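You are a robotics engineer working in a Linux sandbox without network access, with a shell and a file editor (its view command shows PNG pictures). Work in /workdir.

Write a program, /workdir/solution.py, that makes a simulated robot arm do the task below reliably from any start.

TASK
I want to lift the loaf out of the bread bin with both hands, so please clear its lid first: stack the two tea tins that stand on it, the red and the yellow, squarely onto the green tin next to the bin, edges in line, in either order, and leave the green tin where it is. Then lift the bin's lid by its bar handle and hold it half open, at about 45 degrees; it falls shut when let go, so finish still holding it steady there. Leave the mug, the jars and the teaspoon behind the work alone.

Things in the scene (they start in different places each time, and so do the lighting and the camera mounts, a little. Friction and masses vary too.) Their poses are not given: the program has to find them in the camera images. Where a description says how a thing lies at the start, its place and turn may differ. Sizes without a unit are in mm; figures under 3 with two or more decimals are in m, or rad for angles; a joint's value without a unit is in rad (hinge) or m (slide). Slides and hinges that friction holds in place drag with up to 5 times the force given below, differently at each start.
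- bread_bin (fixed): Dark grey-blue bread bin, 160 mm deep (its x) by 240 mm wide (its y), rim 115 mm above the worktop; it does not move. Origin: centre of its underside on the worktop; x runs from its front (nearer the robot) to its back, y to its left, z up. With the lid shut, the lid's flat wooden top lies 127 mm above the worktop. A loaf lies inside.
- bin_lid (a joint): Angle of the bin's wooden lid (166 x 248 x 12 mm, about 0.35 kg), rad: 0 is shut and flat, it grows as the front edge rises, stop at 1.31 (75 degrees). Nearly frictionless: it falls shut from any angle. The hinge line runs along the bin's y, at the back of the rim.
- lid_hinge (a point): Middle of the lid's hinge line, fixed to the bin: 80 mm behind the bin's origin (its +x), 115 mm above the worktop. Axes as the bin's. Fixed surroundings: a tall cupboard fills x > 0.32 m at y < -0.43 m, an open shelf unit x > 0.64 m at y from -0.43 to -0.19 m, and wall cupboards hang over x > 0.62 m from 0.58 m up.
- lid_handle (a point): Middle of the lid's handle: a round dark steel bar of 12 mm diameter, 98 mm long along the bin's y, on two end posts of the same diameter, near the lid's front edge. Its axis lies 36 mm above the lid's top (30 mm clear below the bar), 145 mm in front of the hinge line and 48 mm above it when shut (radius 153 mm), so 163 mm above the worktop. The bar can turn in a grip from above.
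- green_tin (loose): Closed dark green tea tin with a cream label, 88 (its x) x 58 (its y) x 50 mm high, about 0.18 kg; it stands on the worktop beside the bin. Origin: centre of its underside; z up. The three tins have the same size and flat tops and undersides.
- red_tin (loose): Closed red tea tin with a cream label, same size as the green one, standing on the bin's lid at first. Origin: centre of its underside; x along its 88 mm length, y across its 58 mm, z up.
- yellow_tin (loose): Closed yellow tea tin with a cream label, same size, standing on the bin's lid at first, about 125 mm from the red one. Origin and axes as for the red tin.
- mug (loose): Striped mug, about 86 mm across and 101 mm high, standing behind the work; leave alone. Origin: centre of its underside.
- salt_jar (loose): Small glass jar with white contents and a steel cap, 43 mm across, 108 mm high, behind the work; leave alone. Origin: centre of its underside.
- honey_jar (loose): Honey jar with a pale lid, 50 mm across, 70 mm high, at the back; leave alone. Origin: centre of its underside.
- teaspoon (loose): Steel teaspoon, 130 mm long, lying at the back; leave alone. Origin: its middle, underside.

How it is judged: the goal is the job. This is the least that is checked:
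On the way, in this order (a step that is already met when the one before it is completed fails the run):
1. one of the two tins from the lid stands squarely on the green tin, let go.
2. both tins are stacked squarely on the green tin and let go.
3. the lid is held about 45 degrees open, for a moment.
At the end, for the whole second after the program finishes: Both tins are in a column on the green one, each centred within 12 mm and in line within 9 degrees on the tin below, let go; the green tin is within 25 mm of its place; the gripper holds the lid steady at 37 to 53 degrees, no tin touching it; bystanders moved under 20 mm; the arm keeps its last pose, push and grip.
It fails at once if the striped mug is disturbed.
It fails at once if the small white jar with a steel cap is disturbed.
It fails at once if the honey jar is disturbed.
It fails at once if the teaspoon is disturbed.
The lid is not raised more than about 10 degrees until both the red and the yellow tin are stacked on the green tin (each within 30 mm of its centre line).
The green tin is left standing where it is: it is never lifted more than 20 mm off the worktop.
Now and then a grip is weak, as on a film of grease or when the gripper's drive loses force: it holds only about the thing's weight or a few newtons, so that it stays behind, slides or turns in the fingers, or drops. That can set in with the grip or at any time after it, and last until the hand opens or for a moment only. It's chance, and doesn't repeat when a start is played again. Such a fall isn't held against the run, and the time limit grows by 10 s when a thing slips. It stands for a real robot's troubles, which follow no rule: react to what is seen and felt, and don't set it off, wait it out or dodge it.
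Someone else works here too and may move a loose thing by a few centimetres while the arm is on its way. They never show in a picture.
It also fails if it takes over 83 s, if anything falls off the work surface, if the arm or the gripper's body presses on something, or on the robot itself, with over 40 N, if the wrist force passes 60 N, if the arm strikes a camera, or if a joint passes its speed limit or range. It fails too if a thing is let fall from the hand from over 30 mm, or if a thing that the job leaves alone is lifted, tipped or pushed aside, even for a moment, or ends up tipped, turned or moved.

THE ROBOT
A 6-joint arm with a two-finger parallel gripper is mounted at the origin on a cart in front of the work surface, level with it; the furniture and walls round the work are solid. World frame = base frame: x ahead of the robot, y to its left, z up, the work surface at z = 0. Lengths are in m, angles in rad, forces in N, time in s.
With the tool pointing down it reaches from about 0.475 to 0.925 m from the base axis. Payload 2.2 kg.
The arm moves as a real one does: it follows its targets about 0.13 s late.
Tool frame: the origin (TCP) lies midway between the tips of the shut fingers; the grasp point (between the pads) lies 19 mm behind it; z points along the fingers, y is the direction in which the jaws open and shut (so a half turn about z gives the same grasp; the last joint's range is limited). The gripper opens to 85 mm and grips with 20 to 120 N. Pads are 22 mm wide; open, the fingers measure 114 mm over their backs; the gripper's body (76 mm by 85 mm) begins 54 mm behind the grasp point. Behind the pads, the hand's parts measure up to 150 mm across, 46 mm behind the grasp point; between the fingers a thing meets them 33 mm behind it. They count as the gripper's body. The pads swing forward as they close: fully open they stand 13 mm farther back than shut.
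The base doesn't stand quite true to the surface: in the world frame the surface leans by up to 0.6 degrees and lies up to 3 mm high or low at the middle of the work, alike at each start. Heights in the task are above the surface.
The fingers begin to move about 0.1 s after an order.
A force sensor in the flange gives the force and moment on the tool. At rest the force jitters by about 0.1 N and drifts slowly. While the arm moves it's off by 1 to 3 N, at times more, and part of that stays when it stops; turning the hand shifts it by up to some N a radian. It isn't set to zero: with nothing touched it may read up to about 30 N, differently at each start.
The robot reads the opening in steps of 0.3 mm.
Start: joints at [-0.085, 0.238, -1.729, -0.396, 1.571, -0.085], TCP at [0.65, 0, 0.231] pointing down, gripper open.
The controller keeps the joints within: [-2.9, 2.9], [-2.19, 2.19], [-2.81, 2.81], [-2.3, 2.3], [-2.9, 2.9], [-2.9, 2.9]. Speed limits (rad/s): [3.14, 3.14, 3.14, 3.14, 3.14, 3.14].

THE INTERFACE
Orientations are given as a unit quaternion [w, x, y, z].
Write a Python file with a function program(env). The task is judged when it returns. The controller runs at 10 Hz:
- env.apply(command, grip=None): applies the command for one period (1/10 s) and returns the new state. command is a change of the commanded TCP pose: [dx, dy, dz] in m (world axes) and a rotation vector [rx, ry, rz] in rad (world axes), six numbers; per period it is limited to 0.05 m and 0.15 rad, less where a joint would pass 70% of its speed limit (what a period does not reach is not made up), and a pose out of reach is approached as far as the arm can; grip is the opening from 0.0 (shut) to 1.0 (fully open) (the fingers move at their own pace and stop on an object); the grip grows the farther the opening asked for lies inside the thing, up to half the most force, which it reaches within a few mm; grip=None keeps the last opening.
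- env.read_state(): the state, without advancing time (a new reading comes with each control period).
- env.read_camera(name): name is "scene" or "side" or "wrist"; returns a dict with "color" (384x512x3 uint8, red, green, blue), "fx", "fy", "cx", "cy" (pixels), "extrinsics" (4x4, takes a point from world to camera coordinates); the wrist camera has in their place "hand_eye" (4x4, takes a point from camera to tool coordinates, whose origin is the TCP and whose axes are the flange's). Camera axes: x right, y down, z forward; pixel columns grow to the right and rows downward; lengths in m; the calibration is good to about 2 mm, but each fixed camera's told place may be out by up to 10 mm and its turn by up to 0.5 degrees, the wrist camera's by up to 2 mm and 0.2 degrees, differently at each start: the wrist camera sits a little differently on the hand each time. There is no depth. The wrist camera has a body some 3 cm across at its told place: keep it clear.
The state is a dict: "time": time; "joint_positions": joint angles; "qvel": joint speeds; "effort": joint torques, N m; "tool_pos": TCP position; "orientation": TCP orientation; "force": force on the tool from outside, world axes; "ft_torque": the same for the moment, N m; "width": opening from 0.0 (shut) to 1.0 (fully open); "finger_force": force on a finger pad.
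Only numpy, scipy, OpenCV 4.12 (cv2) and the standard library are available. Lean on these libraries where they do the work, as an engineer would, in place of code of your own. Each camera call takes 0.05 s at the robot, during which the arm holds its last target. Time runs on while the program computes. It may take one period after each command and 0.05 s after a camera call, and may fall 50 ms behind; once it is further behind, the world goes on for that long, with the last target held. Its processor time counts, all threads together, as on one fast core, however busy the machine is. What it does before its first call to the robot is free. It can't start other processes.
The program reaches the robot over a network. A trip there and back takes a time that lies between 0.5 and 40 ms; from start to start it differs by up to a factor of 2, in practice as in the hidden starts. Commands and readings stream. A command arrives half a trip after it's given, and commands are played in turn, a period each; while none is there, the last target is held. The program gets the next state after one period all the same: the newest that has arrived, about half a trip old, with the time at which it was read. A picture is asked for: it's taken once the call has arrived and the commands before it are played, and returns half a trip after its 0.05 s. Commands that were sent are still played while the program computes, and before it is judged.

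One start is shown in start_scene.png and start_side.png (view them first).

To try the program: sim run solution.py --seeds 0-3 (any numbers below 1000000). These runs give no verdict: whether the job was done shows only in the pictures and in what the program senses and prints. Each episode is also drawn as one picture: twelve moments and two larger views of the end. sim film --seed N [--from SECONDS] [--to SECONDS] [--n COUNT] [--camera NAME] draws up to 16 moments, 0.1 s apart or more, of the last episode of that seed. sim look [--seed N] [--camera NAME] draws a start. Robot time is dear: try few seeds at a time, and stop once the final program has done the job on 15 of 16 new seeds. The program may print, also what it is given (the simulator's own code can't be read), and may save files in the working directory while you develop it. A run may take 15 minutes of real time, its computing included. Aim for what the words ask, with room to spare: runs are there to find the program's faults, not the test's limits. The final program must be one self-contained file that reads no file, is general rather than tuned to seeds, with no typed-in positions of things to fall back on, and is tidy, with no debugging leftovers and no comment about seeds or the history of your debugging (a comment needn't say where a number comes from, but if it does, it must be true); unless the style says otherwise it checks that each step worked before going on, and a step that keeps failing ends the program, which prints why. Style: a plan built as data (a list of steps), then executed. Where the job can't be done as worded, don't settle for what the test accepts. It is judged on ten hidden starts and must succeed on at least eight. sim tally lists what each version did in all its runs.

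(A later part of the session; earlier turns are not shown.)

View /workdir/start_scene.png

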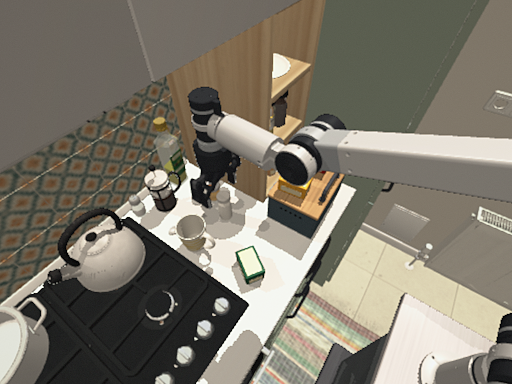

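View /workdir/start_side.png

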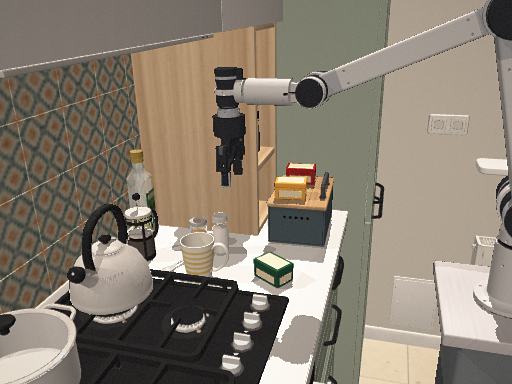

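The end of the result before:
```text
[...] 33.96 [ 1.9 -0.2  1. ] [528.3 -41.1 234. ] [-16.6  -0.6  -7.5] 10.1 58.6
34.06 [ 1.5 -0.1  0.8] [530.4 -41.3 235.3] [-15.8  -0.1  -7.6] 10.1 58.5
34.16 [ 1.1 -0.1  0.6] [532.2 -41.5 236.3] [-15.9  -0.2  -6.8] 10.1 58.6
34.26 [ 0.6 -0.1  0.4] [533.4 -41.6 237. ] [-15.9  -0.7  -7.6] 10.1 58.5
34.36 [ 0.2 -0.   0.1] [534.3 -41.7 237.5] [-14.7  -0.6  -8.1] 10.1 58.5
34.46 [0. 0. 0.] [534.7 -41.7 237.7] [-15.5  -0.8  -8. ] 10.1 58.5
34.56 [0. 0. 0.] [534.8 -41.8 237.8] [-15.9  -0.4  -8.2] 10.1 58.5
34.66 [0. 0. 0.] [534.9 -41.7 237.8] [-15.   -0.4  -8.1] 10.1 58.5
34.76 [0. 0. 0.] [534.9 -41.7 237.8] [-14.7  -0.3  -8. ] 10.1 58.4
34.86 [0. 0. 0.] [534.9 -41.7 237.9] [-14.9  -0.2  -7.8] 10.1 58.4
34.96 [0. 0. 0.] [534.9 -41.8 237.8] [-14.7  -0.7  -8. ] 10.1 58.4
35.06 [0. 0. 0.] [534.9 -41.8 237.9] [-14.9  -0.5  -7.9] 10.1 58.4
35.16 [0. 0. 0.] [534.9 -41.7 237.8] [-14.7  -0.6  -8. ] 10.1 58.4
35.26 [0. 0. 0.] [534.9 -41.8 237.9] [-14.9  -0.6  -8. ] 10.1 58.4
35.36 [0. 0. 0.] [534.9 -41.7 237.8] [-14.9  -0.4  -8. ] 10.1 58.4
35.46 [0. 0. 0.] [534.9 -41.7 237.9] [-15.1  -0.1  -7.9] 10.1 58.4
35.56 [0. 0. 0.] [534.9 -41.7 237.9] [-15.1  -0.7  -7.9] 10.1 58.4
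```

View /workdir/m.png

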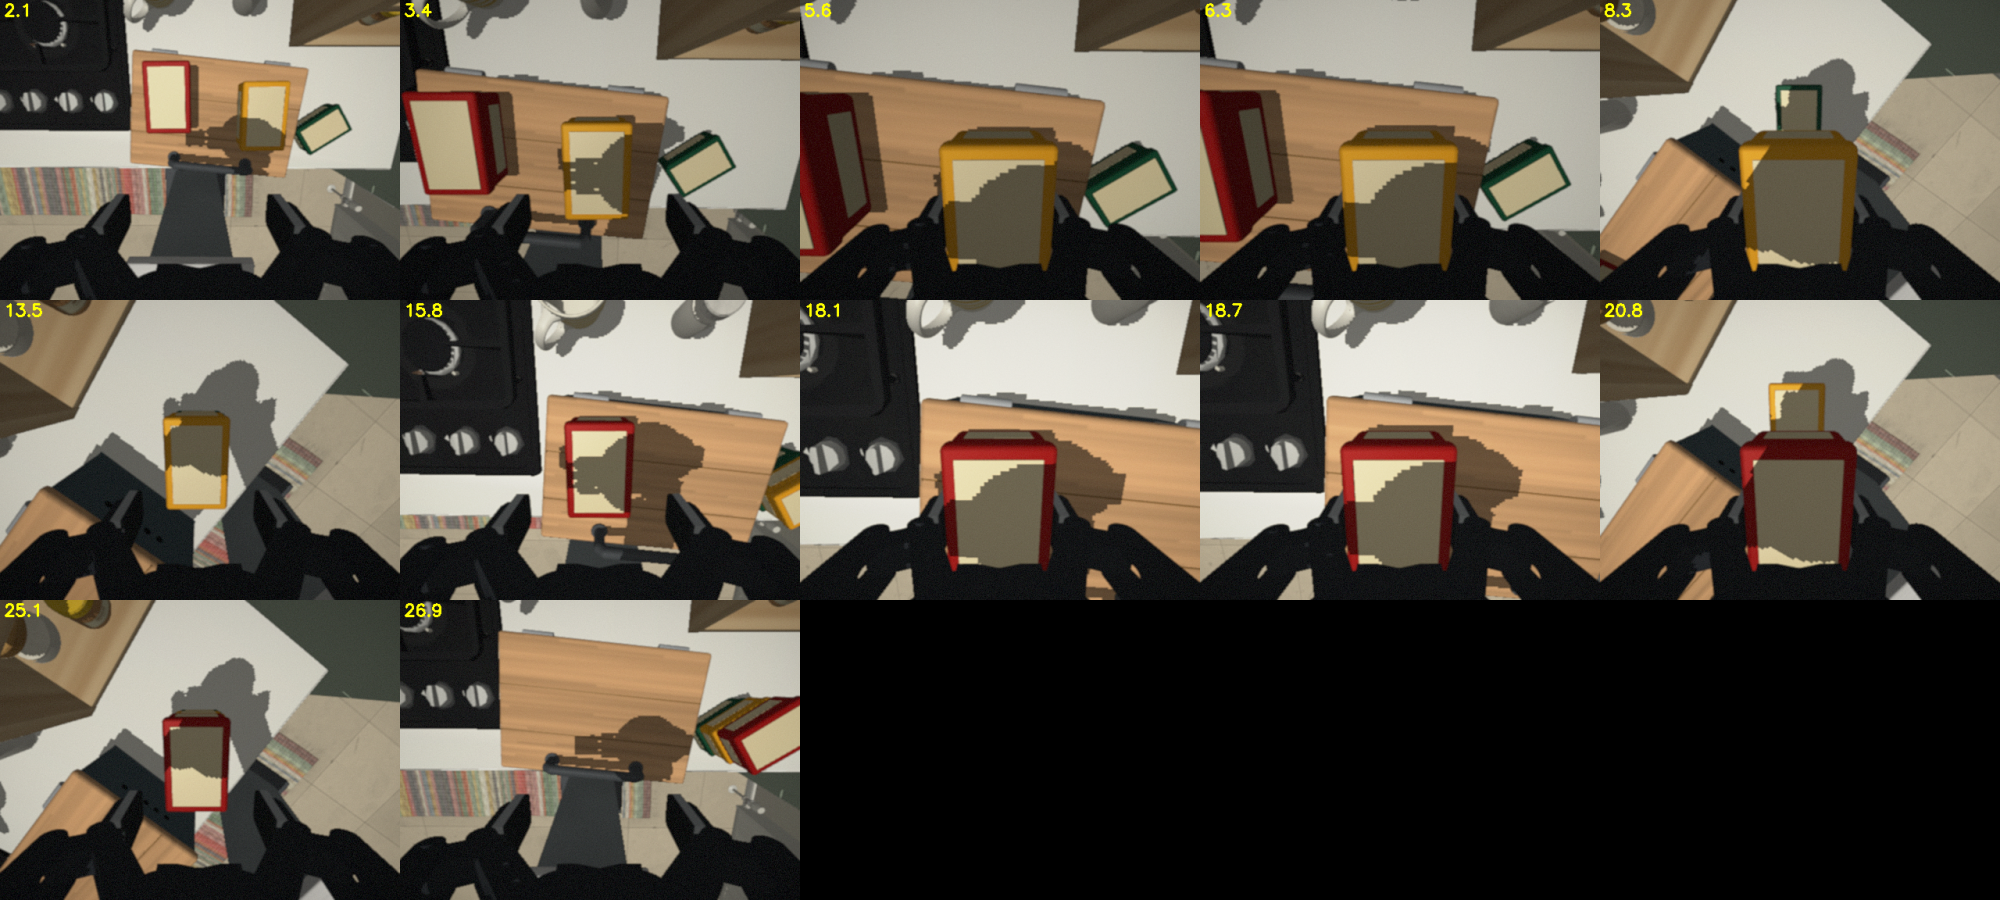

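```bash
cd /workdir; python3 - <<'E'
s=open('solution.py').read()
s=s.replace("HINGE_FROM_LID_CENTRE = 0.083","HINGE_FROM_LID_CENTRE = 0.080")
s=s.replace("BAR_GRIP_DEPTH = 0.018 ","BAR_GRIP_DEPTH = 0.021 ")
s=s.replace('''LAST_JOINT_LIMIT''','''HELD_TIN = np.array([[x, y, 0.02, 0.014] for x in (-0.035, 0.035) for y in (-0.02, 0.02)])
SAFE_GAP = 0.008
LAST_JOINT_LIMIT''',1)
s=s.replace('''MAX_FAILURES''','''GIVE = 1.2e-5               # how far the hand yields per period and newton while it holds the bar
MAX_FAILURES''',1)
s=s[:s.index('# ---------------------------------------------------------------- the arm')]
s+='''# ---------------------------------------------------------------- the arm

def turn_angle(pos, yaw, goal, goal_yaw):
    """The turn from one pose to another that keeps the last joint within its range."""
    heading, goal_heading = np.arctan2(pos[1], pos[0]), np.arctan2(goal[1], goal[0])
    return (goal_heading + wrap(goal_yaw - goal_heading, 2 * np.pi)
            - heading - wrap(yaw - heading, 2 * np.pi))


class Arm:
    """Moves the hand, always pointing down, and keeps track of the commanded pose."""

    def __init__(self, env):
        self.env = env
        self.state = env.read_state()
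        self.pos = np.array(self.state["tool_pos"])
        self.rotation = tool_rotation(self.state)
        self.held_width = None      # while set, every period checks that the thing is still held

    @property
    def yaw(self):
        x_axis = self.rotation.apply([1, 0, 0])
        return np.arctan2(x_axis[1], x_axis[0])

    @property
    def opening(self):
        return self.state["width"] * MAX_OPENING

    def command(self, pos, yaw, opening=None):
        rotation = Rotation.from_euler("xz", [np.pi, yaw])
        change = np.r_[pos - self.pos, (rotation * self.rotation.inv()).as_rotvec()]
        self.state = self.env.apply(change, None if opening is None else opening / MAX_OPENING)
        self.pos, self.rotation = np.array(pos), rotation
        if self.held_width is not None and self.opening < self.held_width - 0.006:
            self.held_width = None
            raise StepFailed("nothing is between the fingers")

    def wait(self, periods, opening=None):
        """Stand still; returns the mean force meanwhile."""
        forces = []
        for _ in range(periods):
            self.command(self.pos, self.yaw, opening)
            forces.append(self.state["force"])
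        return np.mean(forces, axis=0)

    def move(self, goal, yaw=None, speed=0.22, opening=None, max_force=20.0):
        """Move smoothly in a straight line; on meeting something, back off and fail."""
        start, start_yaw, goal = self.pos, self.yaw, np.array(goal, float)
        angle = 0.0 if yaw is None else turn_angle(start, start_yaw, goal, yaw)
        distance = np.linalg.norm(goal - start)
        seconds = max(distance / speed, abs(angle) / 0.9, np.sqrt(distance / 0.2), 0.2)
        shares = (1 - np.cos(np.linspace(0, np.pi, int(np.ceil(seconds / PERIOD)) + 1))) / 2
        free_force = self.state["force"]
        for index in range(1, len(shares)):
            self.command(start + (goal - start) * shares[index], start_yaw + angle * shares[index], opening)
            if np.linalg.norm(self.state["force"] - free_force) > max_force:
                for earlier in (2, 4, 6):
                    share = shares[max(index - earlier, 0)]
                    self.command(start + (goal - start) * share, start_yaw + angle * share)
                raise StepFailed("the hand met something on its way")
            free_force = free_force + (self.state["force"] - free_force) * 0.2     # the sensor drifts

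    def move_to_height(self, z, **options):
        self.move([*self.pos[:2], z], **options)

    def rise(self, z, **options):
        if z > self.pos[2] + 0.001:
            self.move_to_height(z, **options)

    def settle(self):
        """Wait, clear of everything, until the arm is at rest where it was sent."""
        self.wait(3)
        for _ in range(5):
            if np.abs(self.state["qvel"]).max() < 0.015:
                break
            self.wait(1)
        if (np.linalg.norm(self.state["tool_pos"] - self.pos) > 0.003
                or (tool_rotation(self.state) * self.rotation.inv()).magnitude() > 0.008):
            self.wait(4)
            self.pos, self.rotation = np.array(self.state["tool_pos"]), tool_rotation(self.state)

    def touch_down(self, lowest_z):
        """Creep down until something bears the hand; False if nothing has by lowest_z."""
        free = self.wait(2)[2]
        while self.pos[2] > lowest_z:
            self.command(self.pos - [0, 0, 0.001], self.yaw)
            if self.state["force"][2] - free > 4.0:
                self.command(self.pos + [0, 0, 0.002], self.yaw)
                return True
        return False

    def grip(self, opening, held_width=None):
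        """Move the fingers and wait until they stand still, on a thing of held_width if given."""
        self.held_width = None
        self.wait(3, opening)
        for _ in range(15):
            before = self.opening
            self.wait(1)
            if abs(self.opening - before) < 0.0005:
                break
        if held_width is not None and abs(self.opening - held_width) > 0.005:
            raise StepFailed(f"the fingers stopped {self.opening * 1000:.0f} mm apart")
        self.held_width = held_width

    def picture(self):
        return View(self.env.read_camera("wrist"), self.state)

    def look(self):
        self.settle()
        return self.picture()


# ---------------------------------------------------------------- the job

class Job:
    """What is known about the scene, and the steps that act on it."""

    def __init__(self, env):
        self.arm = Arm(env)
        self.tins = {}          # colour: pose of its top, as last seen
        self.homes = {}         # colour: pose in which it last stood on the lid
        self.lid = None         # pose of the shut lid's top
        self.held = None        # colour of the tin in the hand
        self.hinge = None       # while the bar is gripped: the point the TCP swings about
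        self.lid_angle = 0.0
        self.stretch = 0.0      # how far the hand has yielded along the lid's radius
        self.free_force = None

    # -- what is where

    def stands_on(self, colour, base):
        offset = self.tins[colour] - self.tins[base]
        return abs(offset[2] - TIN_HEIGHT) < 0.015 and np.hypot(*offset[:2]) < 0.05

    def stands_squarely_on(self, colour, base):
        offset = self.tins[colour] - self.tins[base]
        return (self.stands_on(colour, base) and np.hypot(*offset[:2]) < 0.008
                and abs(wrap(offset[3])) < np.radians(5))

    def covered(self, colour):
        return colour in self.tins and any(self.stands_on(other, colour) for other in self.tins)

    def tin_in_hand(self, view):
        """The pose of the held tin's top relative to the TCP, in the hand's level axes."""
        tcp, yaw = self.arm.state["tool_pos"], self.arm.yaw
        for depth in (TIN_GRIP_DEPTH, 0.02, 0.005):
            fit = fit_rectangle(view, self.held, LABEL_HALF, [*tcp[:2], tcp[2] + depth, yaw, 0],
                                [0.02, 0.02, 0.02, 0.02, 0.2], (0.012, 0.005, 0.002))
            if fit.support[0] > 0.6 and fit.support[2:].min() > 0.4:
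                return np.r_[(fit.pose[:3] - tcp) @ turn(yaw), wrap(fit.pose[3] - yaw), fit.pose[4]]
        raise StepFailed(f"the {self.held} tin has turned in the fingers")

    # -- getting about

    def clearance(self, pos, yaw):
        """The least gap between the hand at a pose and the furniture or the bin."""
        spheres = HAND if self.held is None else np.vstack([HAND, HELD_TIN])
        centres = pos + spheres[:, :3] @ turn(yaw).T
        gaps = [np.linalg.norm(centres - centres.clip(low, high), axis=1) for low, high in FURNITURE]
        if self.lid is not None:
            local = (centres - self.lid[:3]) @ turn(self.lid[3])
            gaps.append(np.linalg.norm(local - local.clip([*-LID_HALF, -1], [*LID_HALF, 0]), axis=1))
        return (np.array(gaps) - spheres[:, 3]).min()

    def choose_yaw(self, pos, yaw):
        """Of the two yaws that give the same grasp at pos, the less turned one that has room."""
        heading = np.arctan2(pos[1], pos[0]) - 0.1
        options = [y for y in (wrap(yaw), wrap(yaw) - np.copysign(np.pi, wrap(yaw)))
                   if abs(wrap(y - heading, 2 * np.pi)) < LAST_JOINT_LIMIT]
        return max(options, key=lambda y: min(self.clearance(pos, y), SAFE_GAP) - 0.001 * abs(y))

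    def fly(self, goal, yaw, opening=None):
        """Go to a pose over the top of everything, turning away from the furniture if need be."""
        arm = self.arm
        lowest = TRAVEL_Z if self.held is None else CARRY_Z
        arm.rise(lowest)
        start, over = (arm.pos, arm.yaw), (np.r_[goal[:2], max(goal[2], lowest)], yaw)
        via = ((start[0] + over[0]) / 2).clip([0, -0.31, 0], [0.52, 1, 1])
        routes = [[over], [(via, yaw), over], [(via, start[1]), over], [(via, start[1]), (via, yaw), over]]

        def gap(route):
            return min(self.clearance(a + (b - a) * share, a_yaw + turn_angle(a, a_yaw, b, b_yaw) * share)
                       for (a, a_yaw), (b, b_yaw) in zip([start] + route, route)
                       for share in np.linspace(0, 1, 20))

        wanted = min(SAFE_GAP, self.clearance(*start), self.clearance(*over)) - 0.001
        for pose in next((route for route in routes if gap(route) >= wanted), routes[-1]):
            arm.move(*pose, opening=opening)
        if goal[2] < lowest:
            arm.move(goal, speed=0.12)

    def set_down(self, top):
        """Lower the held tin from above until it rests with its top at the given pose; let go."""
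        arm = self.arm

        def aim():
            in_hand = self.tin_in_hand(arm.picture())
            yaw = arm.yaw + wrap(top[3] - arm.yaw) - in_hand[3]
            foot = (in_hand[:3] - turn(0, in_hand[4])[:, 2] * TIN_HEIGHT
                    - [0, 0, TIN_HALF[0] * abs(np.sin(in_hand[4]))])
            return top[:3] - [0, 0, TIN_HEIGHT] - turn(yaw) @ foot, yaw

        goal, yaw = aim()
        if arm.pos[2] > goal[2] + 0.04:
            arm.move([*goal[:2], arm.pos[2] - 0.005], yaw)
            arm.move(goal + [0, 0, 0.03], speed=0.12, max_force=8)
            goal, yaw = aim()
        arm.move(goal + [0, 0, 0.006], yaw, speed=0.04, max_force=8)
        if not arm.touch_down(goal[2] - 0.009):
            # A weak grip passes on too little force: then the tin has slid up in the fingers.
            if arm.state["tool_pos"][2] - aim()[0][2] < -0.005:
                raise StepFailed(f"nothing bears the {self.held} tin")
        arm.grip(RELEASE_OPENING)
        self.tins[self.held], self.held = top, None

    def swing_lid(self, goal_angle):
        """Carry the bar round the hinge, yielding along the radius and slowing down under load."""
        arm, start_angle, progress = self.arm, self.lid_angle, 0.0
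        for _ in range(120):
            radius = turn(self.lid[3], self.lid_angle) @ BAR_FROM_HINGE
            pull = (arm.state["force"] - self.free_force) @ radius / BAR_RADIUS
            self.stretch += GIVE * (pull - np.clip(pull, -3, 3))
            progress += np.interp(abs(pull), [12, 25], [1, 0]) * PERIOD / 4.0
            self.lid_angle = start_angle + (goal_angle - start_angle) * (1 - np.cos(np.pi * min(progress, 1))) / 2
            radius = turn(self.lid[3], self.lid_angle) @ BAR_FROM_HINGE
            arm.command(self.hinge + radius * (1 + self.stretch / BAR_RADIUS), arm.yaw)
            if progress >= 1:
                return
        raise StepFailed("the lid does not follow the hand")

    # -- steps

    def survey(self):
        """Find the lid and every tin that is not covered by another."""
        seen = set()
        for spot in sorted(SURVEY_SPOTS[:2], key=lambda s: abs(s[1] - self.arm.pos[1])) + SURVEY_SPOTS[2:]:
            self.fly(spot, 0.0, TIN_OPENING)
            view = self.arm.look()
            for colour in TINS:
                pose = find_tin(view, colour)
                if pose is not None:
                    self.tins[colour] = pose
                    seen.add(colour)
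            if self.lid is None:
                fit = find_lid(view)
                if np.sort(fit.support)[1] > 0.5:
                    self.lid = fit.pose
            missing = [f"the {c} tin" for c in TINS if c not in seen and not self.covered(c)]
            missing += ["the lid"] * (self.lid is None)
            if not missing:
                return
        raise StepFailed("cannot find " + " or ".join(missing))

    def pick(self, colour):
        """Grip a tin across its width and lift it to the carrying height."""
        arm = self.arm
        for _ in range(4):
            expected = self.tins[colour]
            yaw = self.choose_yaw(expected[:3] - [0, 0, TIN_GRIP_DEPTH], expected[3])
            self.fly(expected[:3] + [0, 0, 0.04], yaw, TIN_OPENING)
            view = arm.look()
            top = find_tin(view, colour)
            top = track_tin(view, colour, expected) if top is None else top
            if top is None:
                raise StepFailed(f"lost sight of the {colour} tin")
            self.tins[colour] = top
            if np.linalg.norm(top[:2] - expected[:2]) < 0.008:
                break
        else:
            raise StepFailed(f"the {colour} tin does not stay in one place")
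        if top[2] > LID_TOP + TIN_HEIGHT - 0.012:
            self.homes[colour] = top
        arm.move(top[:3] + [0, 0, 0.005], yaw + wrap(top[3] - yaw), speed=0.1)
        arm.move(top[:3] - [0, 0, TIN_GRIP_DEPTH], speed=0.05, max_force=8)
        arm.grip(2 * TIN_HALF[1] - 0.014, held_width=2 * TIN_HALF[1])
        self.held = colour
        gripped = self.tin_in_hand(arm.picture())
        arm.rise(arm.pos[2] + 0.012)
        arm.wait(3)
        slip = self.tin_in_hand(arm.picture()) - gripped
        if np.linalg.norm(slip[:3]) > 0.003 or abs(slip[4]) > 0.07:
            self.set_down(top)
            raise StepFailed(f"the {colour} tin slipped in the fingers")
        arm.rise(CARRY_Z)

    def place(self, colour, base):
        """Find the base tin past the held one, and set the held one squarely on it."""
        arm = self.arm
        viewpoints = VIEWPOINTS
        for _ in range(4):
            expected = self.tins[base]
            yaw = self.choose_yaw(expected[:3] + [0, 0, TIN_HEIGHT - TIN_GRIP_DEPTH], expected[3])
            spots = [np.r_[expected[:2] - turn(yaw)[:2, 0] * back, CARRY_Z + up] for back, up in viewpoints]
            self.fly(max(spots, key=lambda spot: min(self.clearance(spot, yaw), SAFE_GAP)), yaw)
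            top = track_tin(arm.look(), base, expected)
            if top is None:
                viewpoints = [(back + 0.035, up) for back, up in VIEWPOINTS] + [(0.0, 0.075)]
                continue
            self.tins[base] = top
            if np.linalg.norm(top[:2] - expected[:2]) < 0.008:
                break
        else:
            raise StepFailed(f"lost sight of the {base} tin")
        if base != "green" and not self.stands_squarely_on(base, "green"):
            raise StepFailed(f"the {base} tin has shifted on the green one")
        self.set_down(top + [0, 0, TIN_HEIGHT, 0, 0])

    def check_stacked(self, colour, base):
        """Withdraw upwards and see how the tin stands."""
        self.arm.rise(self.tins[colour][2] + 0.05, speed=0.12)
        top = find_tin(self.arm.look(), colour)
        if top is None:
            raise StepFailed(f"lost sight of the {colour} tin")
        self.tins[colour] = top
        if not self.stands_squarely_on(colour, base):
            raise StepFailed(f"the {colour} tin does not stand squarely on the {base} one")

    def grip_handle(self):
        """Measure the cleared lid, and grip the middle of its bar from above."""
        arm = self.arm
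        self.fly([self.lid[0] - 0.04, self.lid[1], 0.27], 0.0, TIN_OPENING)
        fit = find_lid(arm.look())
        if np.sort(fit.support)[1] < 0.5:
            raise StepFailed("cannot measure the lid")
        self.lid = fit.pose
        axes = turn(self.lid[3])
        goal = self.lid[:3] + axes @ [HINGE_FROM_LID_CENTRE + BAR_FROM_HINGE[0], 0,
                                      BAR_HEIGHT - LID_TOP - BAR_GRIP_DEPTH]
        self.fly(goal + [0, 0, 0.05], self.choose_yaw(goal, self.lid[3] + np.pi / 2), 0.04)
        arm.settle()
        arm.move(goal, speed=0.05, max_force=8)
        arm.wait(2)
        self.free_force = arm.wait(3)
        # The bar cannot move to the middle of the jaws, so close slowly and let it guide the hand.
        for opening in np.r_[np.arange(0.024, 0.006, -0.001), np.zeros(4)]:
            push = (arm.state["force"] - self.free_force) @ axes[:, 0]
            arm.command(arm.pos + axes[:, 0] * 2 * GIVE * (push - np.clip(push, -2, 2)), arm.yaw, opening)
        arm.grip(0.0, held_width=BAR_DIAMETER)
        self.hinge, self.lid_angle, self.stretch = arm.pos - axes @ BAR_FROM_HINGE, 0.0, 0.0

    def raise_lid(self):
        self.swing_lid(LID_GOAL)

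    def check_lid_held(self):
        """The jaws fix how far the bar is ahead of the hinge, and with that the lid's angle."""
        self.arm.wait(10)
        ahead, _, above = (self.arm.state["tool_pos"] - self.hinge) @ turn(self.lid[3])
        elevation = np.arccos(np.clip(-ahead / BAR_RADIUS, -1, 1))
        angle = elevation - np.arcsin(BAR_FROM_HINGE[2] / BAR_RADIUS)
        if above - BAR_RADIUS * np.sin(elevation) > BAR_GRIP_DEPTH - 0.008:
            raise StepFailed("the bar has slid to the fingertips")
        if abs(angle - LID_GOAL) > np.radians(4):
            raise StepFailed(f"the lid stands at {np.degrees(angle):.0f} degrees")
        print(f"The lid is held at {np.degrees(angle):.0f} degrees.")

    def empty_hand(self):
        """Put down whatever is held: the lid onto the bin, a tin back onto the lid."""
        arm = self.arm
        if arm.held_width is not None and self.hinge is not None:
            self.swing_lid(0.0)
        elif arm.held_width is not None:
            home = self.homes[self.held]
            self.fly([*home[:2], CARRY_Z], self.choose_yaw(home[:3], home[3]))
            self.set_down(home)
        arm.grip(RELEASE_OPENING if self.hinge is None else 0.03)
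        self.held = self.hinge = None
        arm.rise(arm.pos[2] + 0.02)

    def replan(self):
        """The steps that remain, given how the tins stand."""
        order = sorted(("red", "yellow"), key=lambda colour: (
            not self.stands_on(colour, "green"), self.covered(colour),
            np.linalg.norm(self.tins[colour][:2] - self.tins["green"][:2])))
        plan = []
        for colour, base in zip(order, ["green", order[0]]):
            if plan or not self.stands_squarely_on(colour, base):
                plan += [("pick", colour), ("place", colour, base), ("check_stacked", colour, base)]
        if self.covered(order[0]) and not self.stands_squarely_on(order[0], "green"):
            plan = [("pick", order[1]), ("empty_hand",)] + plan
        return plan + [("grip_handle",), ("raise_lid",), ("check_lid_held",)]


# A step is the name of a method of Job and its arguments; a step may return further steps.
OPENING_PLAN = [("survey",), ("replan",)]
RECOVERY_PLAN = [("empty_hand",)] + OPENING_PLAN


def program(env):
    job = Job(env)
    plan, failures = list(OPENING_PLAN), Counter()
    while plan:
        step = plan.pop(0)
        name = " ".join(step)
        try:
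            plan = (getattr(job, step[0])(*step[1:]) or []) + plan
            print(f"{job.arm.state['time']:5.1f} s  {name}")
        except StepFailed as failure:
            print(f"{job.arm.state['time']:5.1f} s  {name} FAILED: {failure}")
            failures[step] += 1
            if failures[step] == MAX_FAILURES:
                print(f"Giving up: '{name}' failed {MAX_FAILURES} times, last because {failure}.")
                return
            plan = list(RECOVERY_PLAN)
'''
s=s.replace('''CARRY_Z = 0.187             # and so does a tin with its underside at this height
''','''CARRY_Z = 0.200             # and so does a gripped tin
VIEWPOINTS = [(0.03, 0.0), (0.015, 0.04), (0.0, 0.07)]      # back from the base tin, up from CARRY_Z
''')
s=s.replace('''MAX_OPENING = 0.085
''','''MAX_OPENING = 0.085
TIN_OPENING = 0.080
RELEASE_OPENING = 0.072
''')
s=s.replace('''HINGE_FROM_LID''','''BAR_RADIUS = np.linalg.norm(BAR_FROM_HINGE)
HINGE_FROM_LID''',1)
s=s.replace('''TIN_HALF =''','''TINS = ("green", "red", "yellow")
TIN_HALF =''',1)
open('solution.py','w').write(s)
E
bash dev/go.sh 2-7
```

```text
seed 2: ran (46.73 s)
  peaks (forces smoothed over 0.04 s; joint_speed as a share of its limit): {'wrist_N': 25.9, 'joint_speed': 0.42}
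  printed:
           1.7 find_tin ['green'] [ 0.4981 -0.0499  0.0549  0.678   0.    ]
           1.7 find_tin ['red'] [ 0.5369 -0.1998  0.1828  0.1915 -0.0003]
           1.7 find_lid [] Fit(pose=array([ 0.5209, -0.2671,  0.1242,  0.0747, -0.    ]), support=array([0.6875, 0.3125, 0.9375, 0.    ]))
           3.2 find_tin ['green'] [ 0.4975 -0.0485  0.0469  0.6751 -0.0001]
           3.2 find_tin ['red'] [ 0.537  -0.2018  0.18    0.1921  0.0001]
           3.2 find_tin ['yellow'] [ 0.5465 -0.3253  0.1796  0.1311  0.    ]
           3.2 find_lid [] Fit(pose=array([ 0.5215, -0.27  ,  0.1275,  0.0757, -0.    ]), support=array([1.    , 0.4375, 1.    , 1.    ]))
      3.2 s  survey
      3.2 s  replan
           4.6 find_tin ['red'] [ 0.5365 -0.2018  0.1795  0.1895  0.0002]
           6.5 tin_in_hand [] [-0.0015  0.0001  0.0361  0.0003  0.0232]
           7.2 tin_in_hand [] [-0.0014 -0.      0.0361  0.0009  0.0282]
      7.8 s  pick red
           9.4 track_tin ['green'] [ 0.4978 -0.0515  0.05    0.6781 -0.0001]
           9.4 tin_in_hand [] [-0.0013  0.0001  0.0361 -0.0026  0.0202]
           10.8 tin_in_hand [] [-0.0013  0.0001  0.036   0.      0.0194]
     13.1 s  place red green
           14.2 find_tin ['red'] [ 0.5007 -0.0503  0.1014  0.6788  0.0001]
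     14.2 s  check_stacked red green
           19.3 find_tin ['yellow'] [ 0.5514 -0.3238  0.179   0.1318 -0.0006]
           21.1 tin_in_hand [] [-0.0002 -0.0001  0.0364  0.0018 -0.0016]
           21.8 tin_in_hand [] [-0.0004  0.0001  0.0365 -0.0005  0.0013]
     22.4 s  pick yellow
           26.8 track_tin ['red'] [ 0.5011 -0.0505  0.1016  0.6824  0.0001]
           26.8 tin_in_hand [] [-0.0002  0.      0.0367 -0.0005  0.0105]
           27.9 tin_in_hand [] [-0.0002  0.0001  0.0367 -0.0015  0.0118]
     30.5 s  place yellow red
           31.6 find_tin ['yellow'] [ 0.5044 -0.0497  0.1493  0.6779  0.0005]
     31.6 s  check_stacked yellow red
           33.4 find_lid [] Fit(pose=array([ 0.5214, -0.2698,  0.1279,  0.0755, -0.    ]), support=array([1.    , 0.375 , 0.9375, 1.    ]))
     40.1 s  grip_handle
     44.4 s  raise_lid
    The lid is held at 44 degrees.
     45.4 s  check_lid_held
    dev/run_20122139.pkl
seed 3: ran (41.9 s)
  peaks (forces smoothed over 0.04 s; joint_speed as a share of its limit): {'wrist_N': 22.8, 'joint_speed': 0.65}
  printed:
           1.7 find_tin ['green'] [ 0.4521 -0.2826  0.0595  1.33   -0.0001]
           1.7 find_tin ['red'] [ 0.5363  0.0317  0.1792  0.0175 -0.0001]
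           1.7 find_tin ['yellow'] [ 0.5247 -0.0922  0.1769 -0.1079  0.0001]
           1.7 find_lid [] Fit(pose=array([ 0.5088, -0.0303,  0.126 , -0.0793, -0.0003]), support=array([1.    , 0.3125, 1.    , 1.    ]))
      1.7 s  survey
      1.7 s  replan
           3.0 find_tin ['yellow'] [ 0.5238 -0.0914  0.1775 -0.1071  0.0006]
           4.8 tin_in_hand [] [-0.001   0.0002  0.0373  0.0021  0.0264]
           5.5 tin_in_hand [] [-0.0008  0.0001  0.0373  0.0007  0.0232]
      6.1 s  pick yellow
           8.0 track_tin ['green'] [ 0.4507 -0.2882  0.0563  1.3361 -0.0001]
           8.0 tin_in_hand [] [-0.001   0.0002  0.0372  0.0007  0.0223]
           9.4 tin_in_hand [] [-0.0009  0.0002  0.0372 -0.0011  0.0221]
     12.1 s  place yellow green
           13.2 find_tin ['yellow'] [ 0.4522 -0.2868  0.1027  1.3429  0.0006]
     13.2 s  check_stacked yellow green
           16.6 find_tin ['red'] [0.5356 0.0313 0.1782 0.0168 0.0004]
           18.5 tin_in_hand [] [-0.0014  0.0002  0.0364  0.0015  0.0267]
           19.2 tin_in_hand [] [-0.0012  0.0001  0.0363  0.0009  0.0299]
     19.8 s  pick red
           21.9 track_tin ['yellow'] [ 0.4524 -0.2865  0.1013  1.3418  0.0006]
           21.9 tin_in_hand [] [-0.0014  0.0001  0.0363 -0.0017  0.0237]
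           23.0 tin_in_hand [] [-0.0014  0.0002  0.0363 -0.0017  0.0345]
     25.2 s  place red yellow
           26.3 find_tin ['red'] [ 0.4544 -0.284   0.1542  1.3474  0.0002]
     26.3 s  check_stacked red yellow
           28.6 find_lid [] Fit(pose=array([ 0.5087, -0.0302,  0.1267, -0.0788, -0.0004]), support=array([1.    , 0.3125, 1.    , 1.    ]))
     35.3 s  grip_handle
     39.6 s  raise_lid
    The lid is held at 45 degrees.
     40.6 s  check_lid_held
    dev/run_20117357.pkl
seed 4: ran (53.1 s)
  peaks (forces smoothed over 0.04 s; joint_speed as a share of its limit): {'wrist_N': 26.33, 'joint_speed': 0.45}
  printed:
           1.7 find_tin ['green'] [ 0.5637 -0.266   0.0503  0.1477 -0.    ]
           1.7 find_tin ['red'] [ 0.5405 -0.1072  0.1761  0.0867 -0.    ]
           1.7 find_tin ['yellow'] [ 0.5355  0.02    0.1726 -0.0138  0.    ]
           1.7 find_lid [] Fit(pose=array([ 0.5161, -0.0421,  0.1253,  0.0316, -0.0004]), support=array([1.    , 0.4375, 0.625 , 1.    ]))
      1.7 s  survey
      1.7 s  replan
           3.0 find_tin ['red'] [ 0.5396 -0.107   0.1767  0.0851  0.0005]
           4.9 tin_in_hand [] [-0.0011  0.0003  0.0362  0.0004  0.0104]
           5.6 tin_in_hand [] [-0.001   0.0002  0.0361  0.0009  0.0161]
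      6.2 s  pick red
           10.8 track_tin ['green'] [ 0.5646 -0.2669  0.0509  0.1429 -0.    ]
           10.8 tin_in_hand [] [-0.0011  0.0003  0.036  -0.0004  0.012 ]
           12.5 tin_in_hand [] [-0.0012  0.0002  0.0361 -0.      0.024 ]
     14.9 s  place red green
           16.1 find_tin ['red'] [ 0.5646 -0.2677  0.1008  0.1441 -0.0005]
     16.1 s  check_stacked red green
           20.6 find_tin ['yellow'] [ 0.5343  0.0192  0.1737 -0.0135  0.0005]
           22.6 tin_in_hand [] [-0.0007  0.0003  0.037   0.0009 -0.0058]
           23.3 tin_in_hand [] [-0.0006  0.0002  0.0371  0.0005  0.0004]
     24.0 s  pick yellow
           28.6 track_tin ['red'] [ 0.5644 -0.268   0.1012  0.1411 -0.0005]
           28.6 tin_in_hand [] [-0.0008  0.0003  0.037  -0.0017 -0.0006]
           29.8 tin_in_hand [] [-0.0008  0.0002  0.0371 -0.0005  0.0056]
     32.3 s  place yellow red
     33.4 s  check_stacked yellow red FAILED: lost sight of the yellow tin
     34.3 s  empty_hand
           38.0 find_tin ['yellow'] [ 0.5641 -0.2685  0.1486  0.1387  0.    ]
     38.0 s  survey
     38.0 s  replan
           39.5 find_lid [] Fit(pose=array([ 0.516 , -0.0421,  0.1252,  0.0307, -0.0002]), support=array([1.    , 0.3125, 0.6875, 1.    ]))
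     46.3 s  grip_handle
     50.8 s  raise_lid
    The lid is held at 44 degrees.
     51.8 s  check_lid_held
    dev/run_20129529.pkl
seed 5: ran (40.88 s)
  peaks (forces smoothed over 0.04 s; joint_speed as a share of its limit): {'wrist_N': 37.79, 'joint_speed': 0.44}
  printed:
           1.7 find_tin ['green'] [0.4871 0.0873 0.0518 1.0848 0.0001]
           1.7 find_tin ['red'] [ 0.5316 -0.1096  0.1779 -0.0342 -0.    ]
           1.7 find_tin ['yellow'] [ 0.5294 -0.2315  0.1771 -0.0477  0.    ]
           1.7 find_lid [] Fit(pose=array([ 0.5052, -0.1707,  0.1323, -0.0158, -0.0003]), support=array([1.    , 0.0625, 1.    , 0.625 ]))
      1.7 s  survey
      1.7 s  replan
           3.0 find_tin ['red'] [ 0.531  -0.1094  0.1775 -0.0362  0.0003]
           4.8 tin_in_hand [] [-0.0012 -0.0002  0.0364 -0.0003  0.0187]
           5.5 tin_in_hand [] [-0.0011 -0.0002  0.0364  0.0008  0.022 ]
      6.1 s  pick red
           7.7 track_tin ['green'] [0.4857 0.0887 0.0504 1.0976 0.0001]
           7.7 tin_in_hand [] [-0.0011 -0.0002  0.0363  0.0029  0.0072]
           9.2 tin_in_hand [] [-0.0009 -0.0001  0.0361 -0.0003  0.0032]
     11.8 s  place red green
           12.9 find_tin ['red'] [0.4877 0.0901 0.0993 1.1004 0.0004]
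     12.9 s  check_stacked red green
           15.3 find_tin ['yellow'] [ 0.5287 -0.2297  0.1772 -0.0498  0.0005]
           17.2 tin_in_hand [] [-0.0011 -0.0002  0.0368  0.0025  0.0074]
           17.9 tin_in_hand [] [-0.001  -0.0002  0.0368  0.001   0.0087]
     18.4 s  pick yellow
           20.1 track_tin ['red'] [0.4879 0.0903 0.0994 1.1002 0.0004]
           20.1 tin_in_hand [] [-0.001  -0.0002  0.0366  0.0021 -0.009 ]
           21.3 tin_in_hand [] [-0.0008 -0.0001  0.0366 -0.0004 -0.0061]
     23.8 s  place yellow red
           24.9 find_tin ['yellow'] [0.4894 0.0909 0.1472 1.103  0.0005]
     24.9 s  check_stacked yellow red
           26.9 find_lid [] Fit(pose=array([ 0.5058, -0.1734,  0.1254, -0.0143,  0.    ]), support=array([1.    , 0.3125, 1.    , 0.875 ]))
     33.7 s  grip_handle
     38.6 s  raise_lid
    The lid is held at 44 degrees.
     39.6 s  check_lid_held
    dev/run_20120086.pkl
seed 6: ran (40.25 s)
  peaks (forces smoothed over 0.04 s; joint_speed as a share of its limit): {'wrist_N': 24.15, 'joint_speed': 0.43}
  printed:
           1.7 find_tin ['green'] [ 0.4871 -0.2927  0.0574 -0.8998 -0.    ]
           1.7 find_tin ['red'] [ 0.5433 -0.0987  0.1803 -0.1731  0.    ]
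           1.7 find_tin ['yellow'] [ 0.5357  0.0167  0.176  -0.1617  0.0001]
           1.7 find_lid [] Fit(pose=array([ 0.5201, -0.0396,  0.1283, -0.0215, -0.0003]), support=array([0.625 , 0.375 , 0.8125, 0.875 ]))
      1.7 s  survey
      1.7 s  replan
           3.0 find_tin ['red'] [ 0.5426 -0.0986  0.1798 -0.1732  0.0003]
           4.8 tin_in_hand [] [-0.0012 -0.0004  0.0365  0.0009  0.0324]
           5.5 tin_in_hand [] [-0.001  -0.0004  0.0366 -0.0007  0.0375]
      6.1 s  pick red
           7.4 track_tin ['green'] [ 0.486  -0.2945  0.0565 -0.9003 -0.    ]
           7.4 tin_in_hand [] [-0.0012 -0.0004  0.0365 -0.0015  0.0323]
           8.8 tin_in_hand [] [-0.0013 -0.0003  0.0364 -0.0043  0.0293]
     11.6 s  place red green
           12.7 find_tin ['red'] [ 0.4891 -0.2971  0.1049 -0.8966  0.0003]
     12.7 s  check_stacked red green
           15.2 find_tin ['yellow'] [ 0.5345  0.0166  0.1772 -0.1614  0.0006]
           17.1 tin_in_hand [] [-0.0009 -0.0003  0.0372 -0.0003  0.028 ]
           17.7 tin_in_hand [] [-0.0007 -0.0004  0.0371  0.0015  0.0302]
     18.3 s  pick yellow
           20.0 track_tin ['red'] [ 0.4892 -0.2971  0.1039 -0.8932  0.0003]
           20.0 tin_in_hand [] [-0.0008 -0.0004  0.0371  0.0002  0.0262]
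           21.2 tin_in_hand [] [-0.001  -0.0004  0.037  -0.001   0.0264]
     23.7 s  place yellow red
           24.8 find_tin ['yellow'] [ 0.4921 -0.2991  0.1527 -0.8956  0.0004]
     24.8 s  check_stacked yellow red
           26.7 find_lid [] Fit(pose=array([ 0.52  , -0.0398,  0.1281, -0.0224, -0.0003]), support=array([0.875 , 0.3125, 0.9375, 0.9375]))
     33.4 s  grip_handle
     37.9 s  raise_lid
    The lid is held at 44 degrees.
     38.9 s  check_lid_held
    dev/run_20152021.pkl
seed 7: ran (55.41 s)
  peaks (forces smoothed over 0.04 s; joint_speed as a share of its limit): {'wrist_N': 27.99, 'joint_speed': 0.63}
  printed:
           1.7 find_tin ['green'] [ 0.5906  0.0426  0.0522 -1.2964 -0.0001]
           1.7 find_tin ['yellow'] [ 0.5211 -0.1939  0.1796  0.2654  0.0001]
           1.7 find_lid [] Fit(pose=array([ 0.5088, -0.2529,  0.126 ,  0.1263, -0.    ]), support=array([0.75  , 0.3125, 0.9375, 0.    ]))
           3.2 find_tin ['red'] [ 0.5344 -0.319   0.182  -0.0179  0.    ]
           3.2 find_tin ['yellow'] [ 0.5206 -0.1928  0.178   0.2641  0.    ]
           3.2 find_lid [] Fit(pose=array([ 0.5084, -0.2561,  0.1272,  0.1262,  0.0004]), support=array([1.   , 0.25 , 0.875, 0.75 ]))
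      3.2 s  survey
      3.2 s  replan
           4.7 find_tin ['yellow'] [ 0.5199 -0.1938  0.1786  0.2649  0.0007]
           6.6 tin_in_hand [] [-0.0008  0.001   0.0364 -0.0025  0.0166]
           7.3 tin_in_hand [] [-0.0005  0.0008  0.0303  0.0028  0.0273]
           7.3 tin_in_hand [] [-0.0005  0.0008  0.0303  0.0016  0.0304]
      9.5 s  pick yellow FAILED: the yellow tin slipped in the fingers
     10.3 s  empty_hand
           11.9 find_tin ['red'] [ 0.5345 -0.3191  0.1818 -0.0174 -0.    ]
           11.9 find_tin ['yellow'] [ 0.5237 -0.1926  0.1779  0.2669  0.0001]
           13.4 find_tin ['green'] [ 0.5906  0.0428  0.0527 -1.2963 -0.0001]
           13.4 find_tin ['yellow'] [ 0.5243 -0.1937  0.1794  0.2684  0.    ]
     13.4 s  survey
     13.4 s  replan
           14.8 find_tin ['yellow'] [ 0.5225 -0.1936  0.1781  0.2658  0.0006]
           16.8 tin_in_hand [] [-0.0009  0.001   0.0369  0.0005  0.0195]
           17.5 tin_in_hand [] [-0.0007  0.0008  0.0368  0.      0.0153]
     18.1 s  pick yellow
           20.6 track_tin ['green'] [ 0.5919  0.0438  0.0513 -1.302  -0.0001]
           20.6 tin_in_hand [] [-0.001   0.001   0.0369 -0.0044  0.0225]
           22.1 tin_in_hand [] [-0.001   0.0009  0.0368 -0.001   0.0217]
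     24.6 s  place yellow green
           25.7 find_tin ['yellow'] [ 0.5938  0.0428  0.0984 -1.301   0.0003]
     25.7 s  check_stacked yellow green
           29.2 find_tin ['red'] [ 0.5339 -0.3189  0.1815 -0.0193  0.0004]
           31.2 tin_in_hand [] [-0.0013  0.001   0.0356  0.0002  0.024 ]
           31.9 tin_in_hand [] [-0.0011  0.0008  0.0355 -0.0002  0.0239]
     32.5 s  pick red
           35.4 track_tin ['yellow'] [ 0.5941  0.0429  0.0974 -1.3057  0.0003]
           35.4 tin_in_hand [] [-0.0012  0.0009  0.0358  0.0008  0.0296]
           36.6 tin_in_hand [] [-0.0014  0.0008  0.0355 -0.0019  0.0246]
     38.8 s  place red yellow
           39.9 find_tin ['red'] [ 0.5962  0.0414  0.1506 -1.3028  0.0002]
     39.9 s  check_stacked red yellow
           42.1 find_lid [] Fit(pose=array([ 0.5085, -0.2565,  0.1287,  0.1251,  0.0005]), support=array([1.    , 0.375 , 1.    , 0.9375]))
     48.7 s  grip_handle
     53.1 s  raise_lid
    The lid is held at 44 degrees.
     54.1 s  check_lid_held
    dev/run_20168758.pkl
seed 2 drawn, picture: /workdir/pics/film_10_2.png
seed 3 drawn, picture: /workdir/pics/film_10_3.png
seed 4 drawn, picture: /workdir/pics/film_10_4.png
seed 5 drawn, picture: /workdir/pics/film_10_5.png
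seed 6 drawn, picture: /workdir/pics/film_10_6.png
seed 7 drawn, picture: /workdir/pics/film_10_7.png
6 run
```

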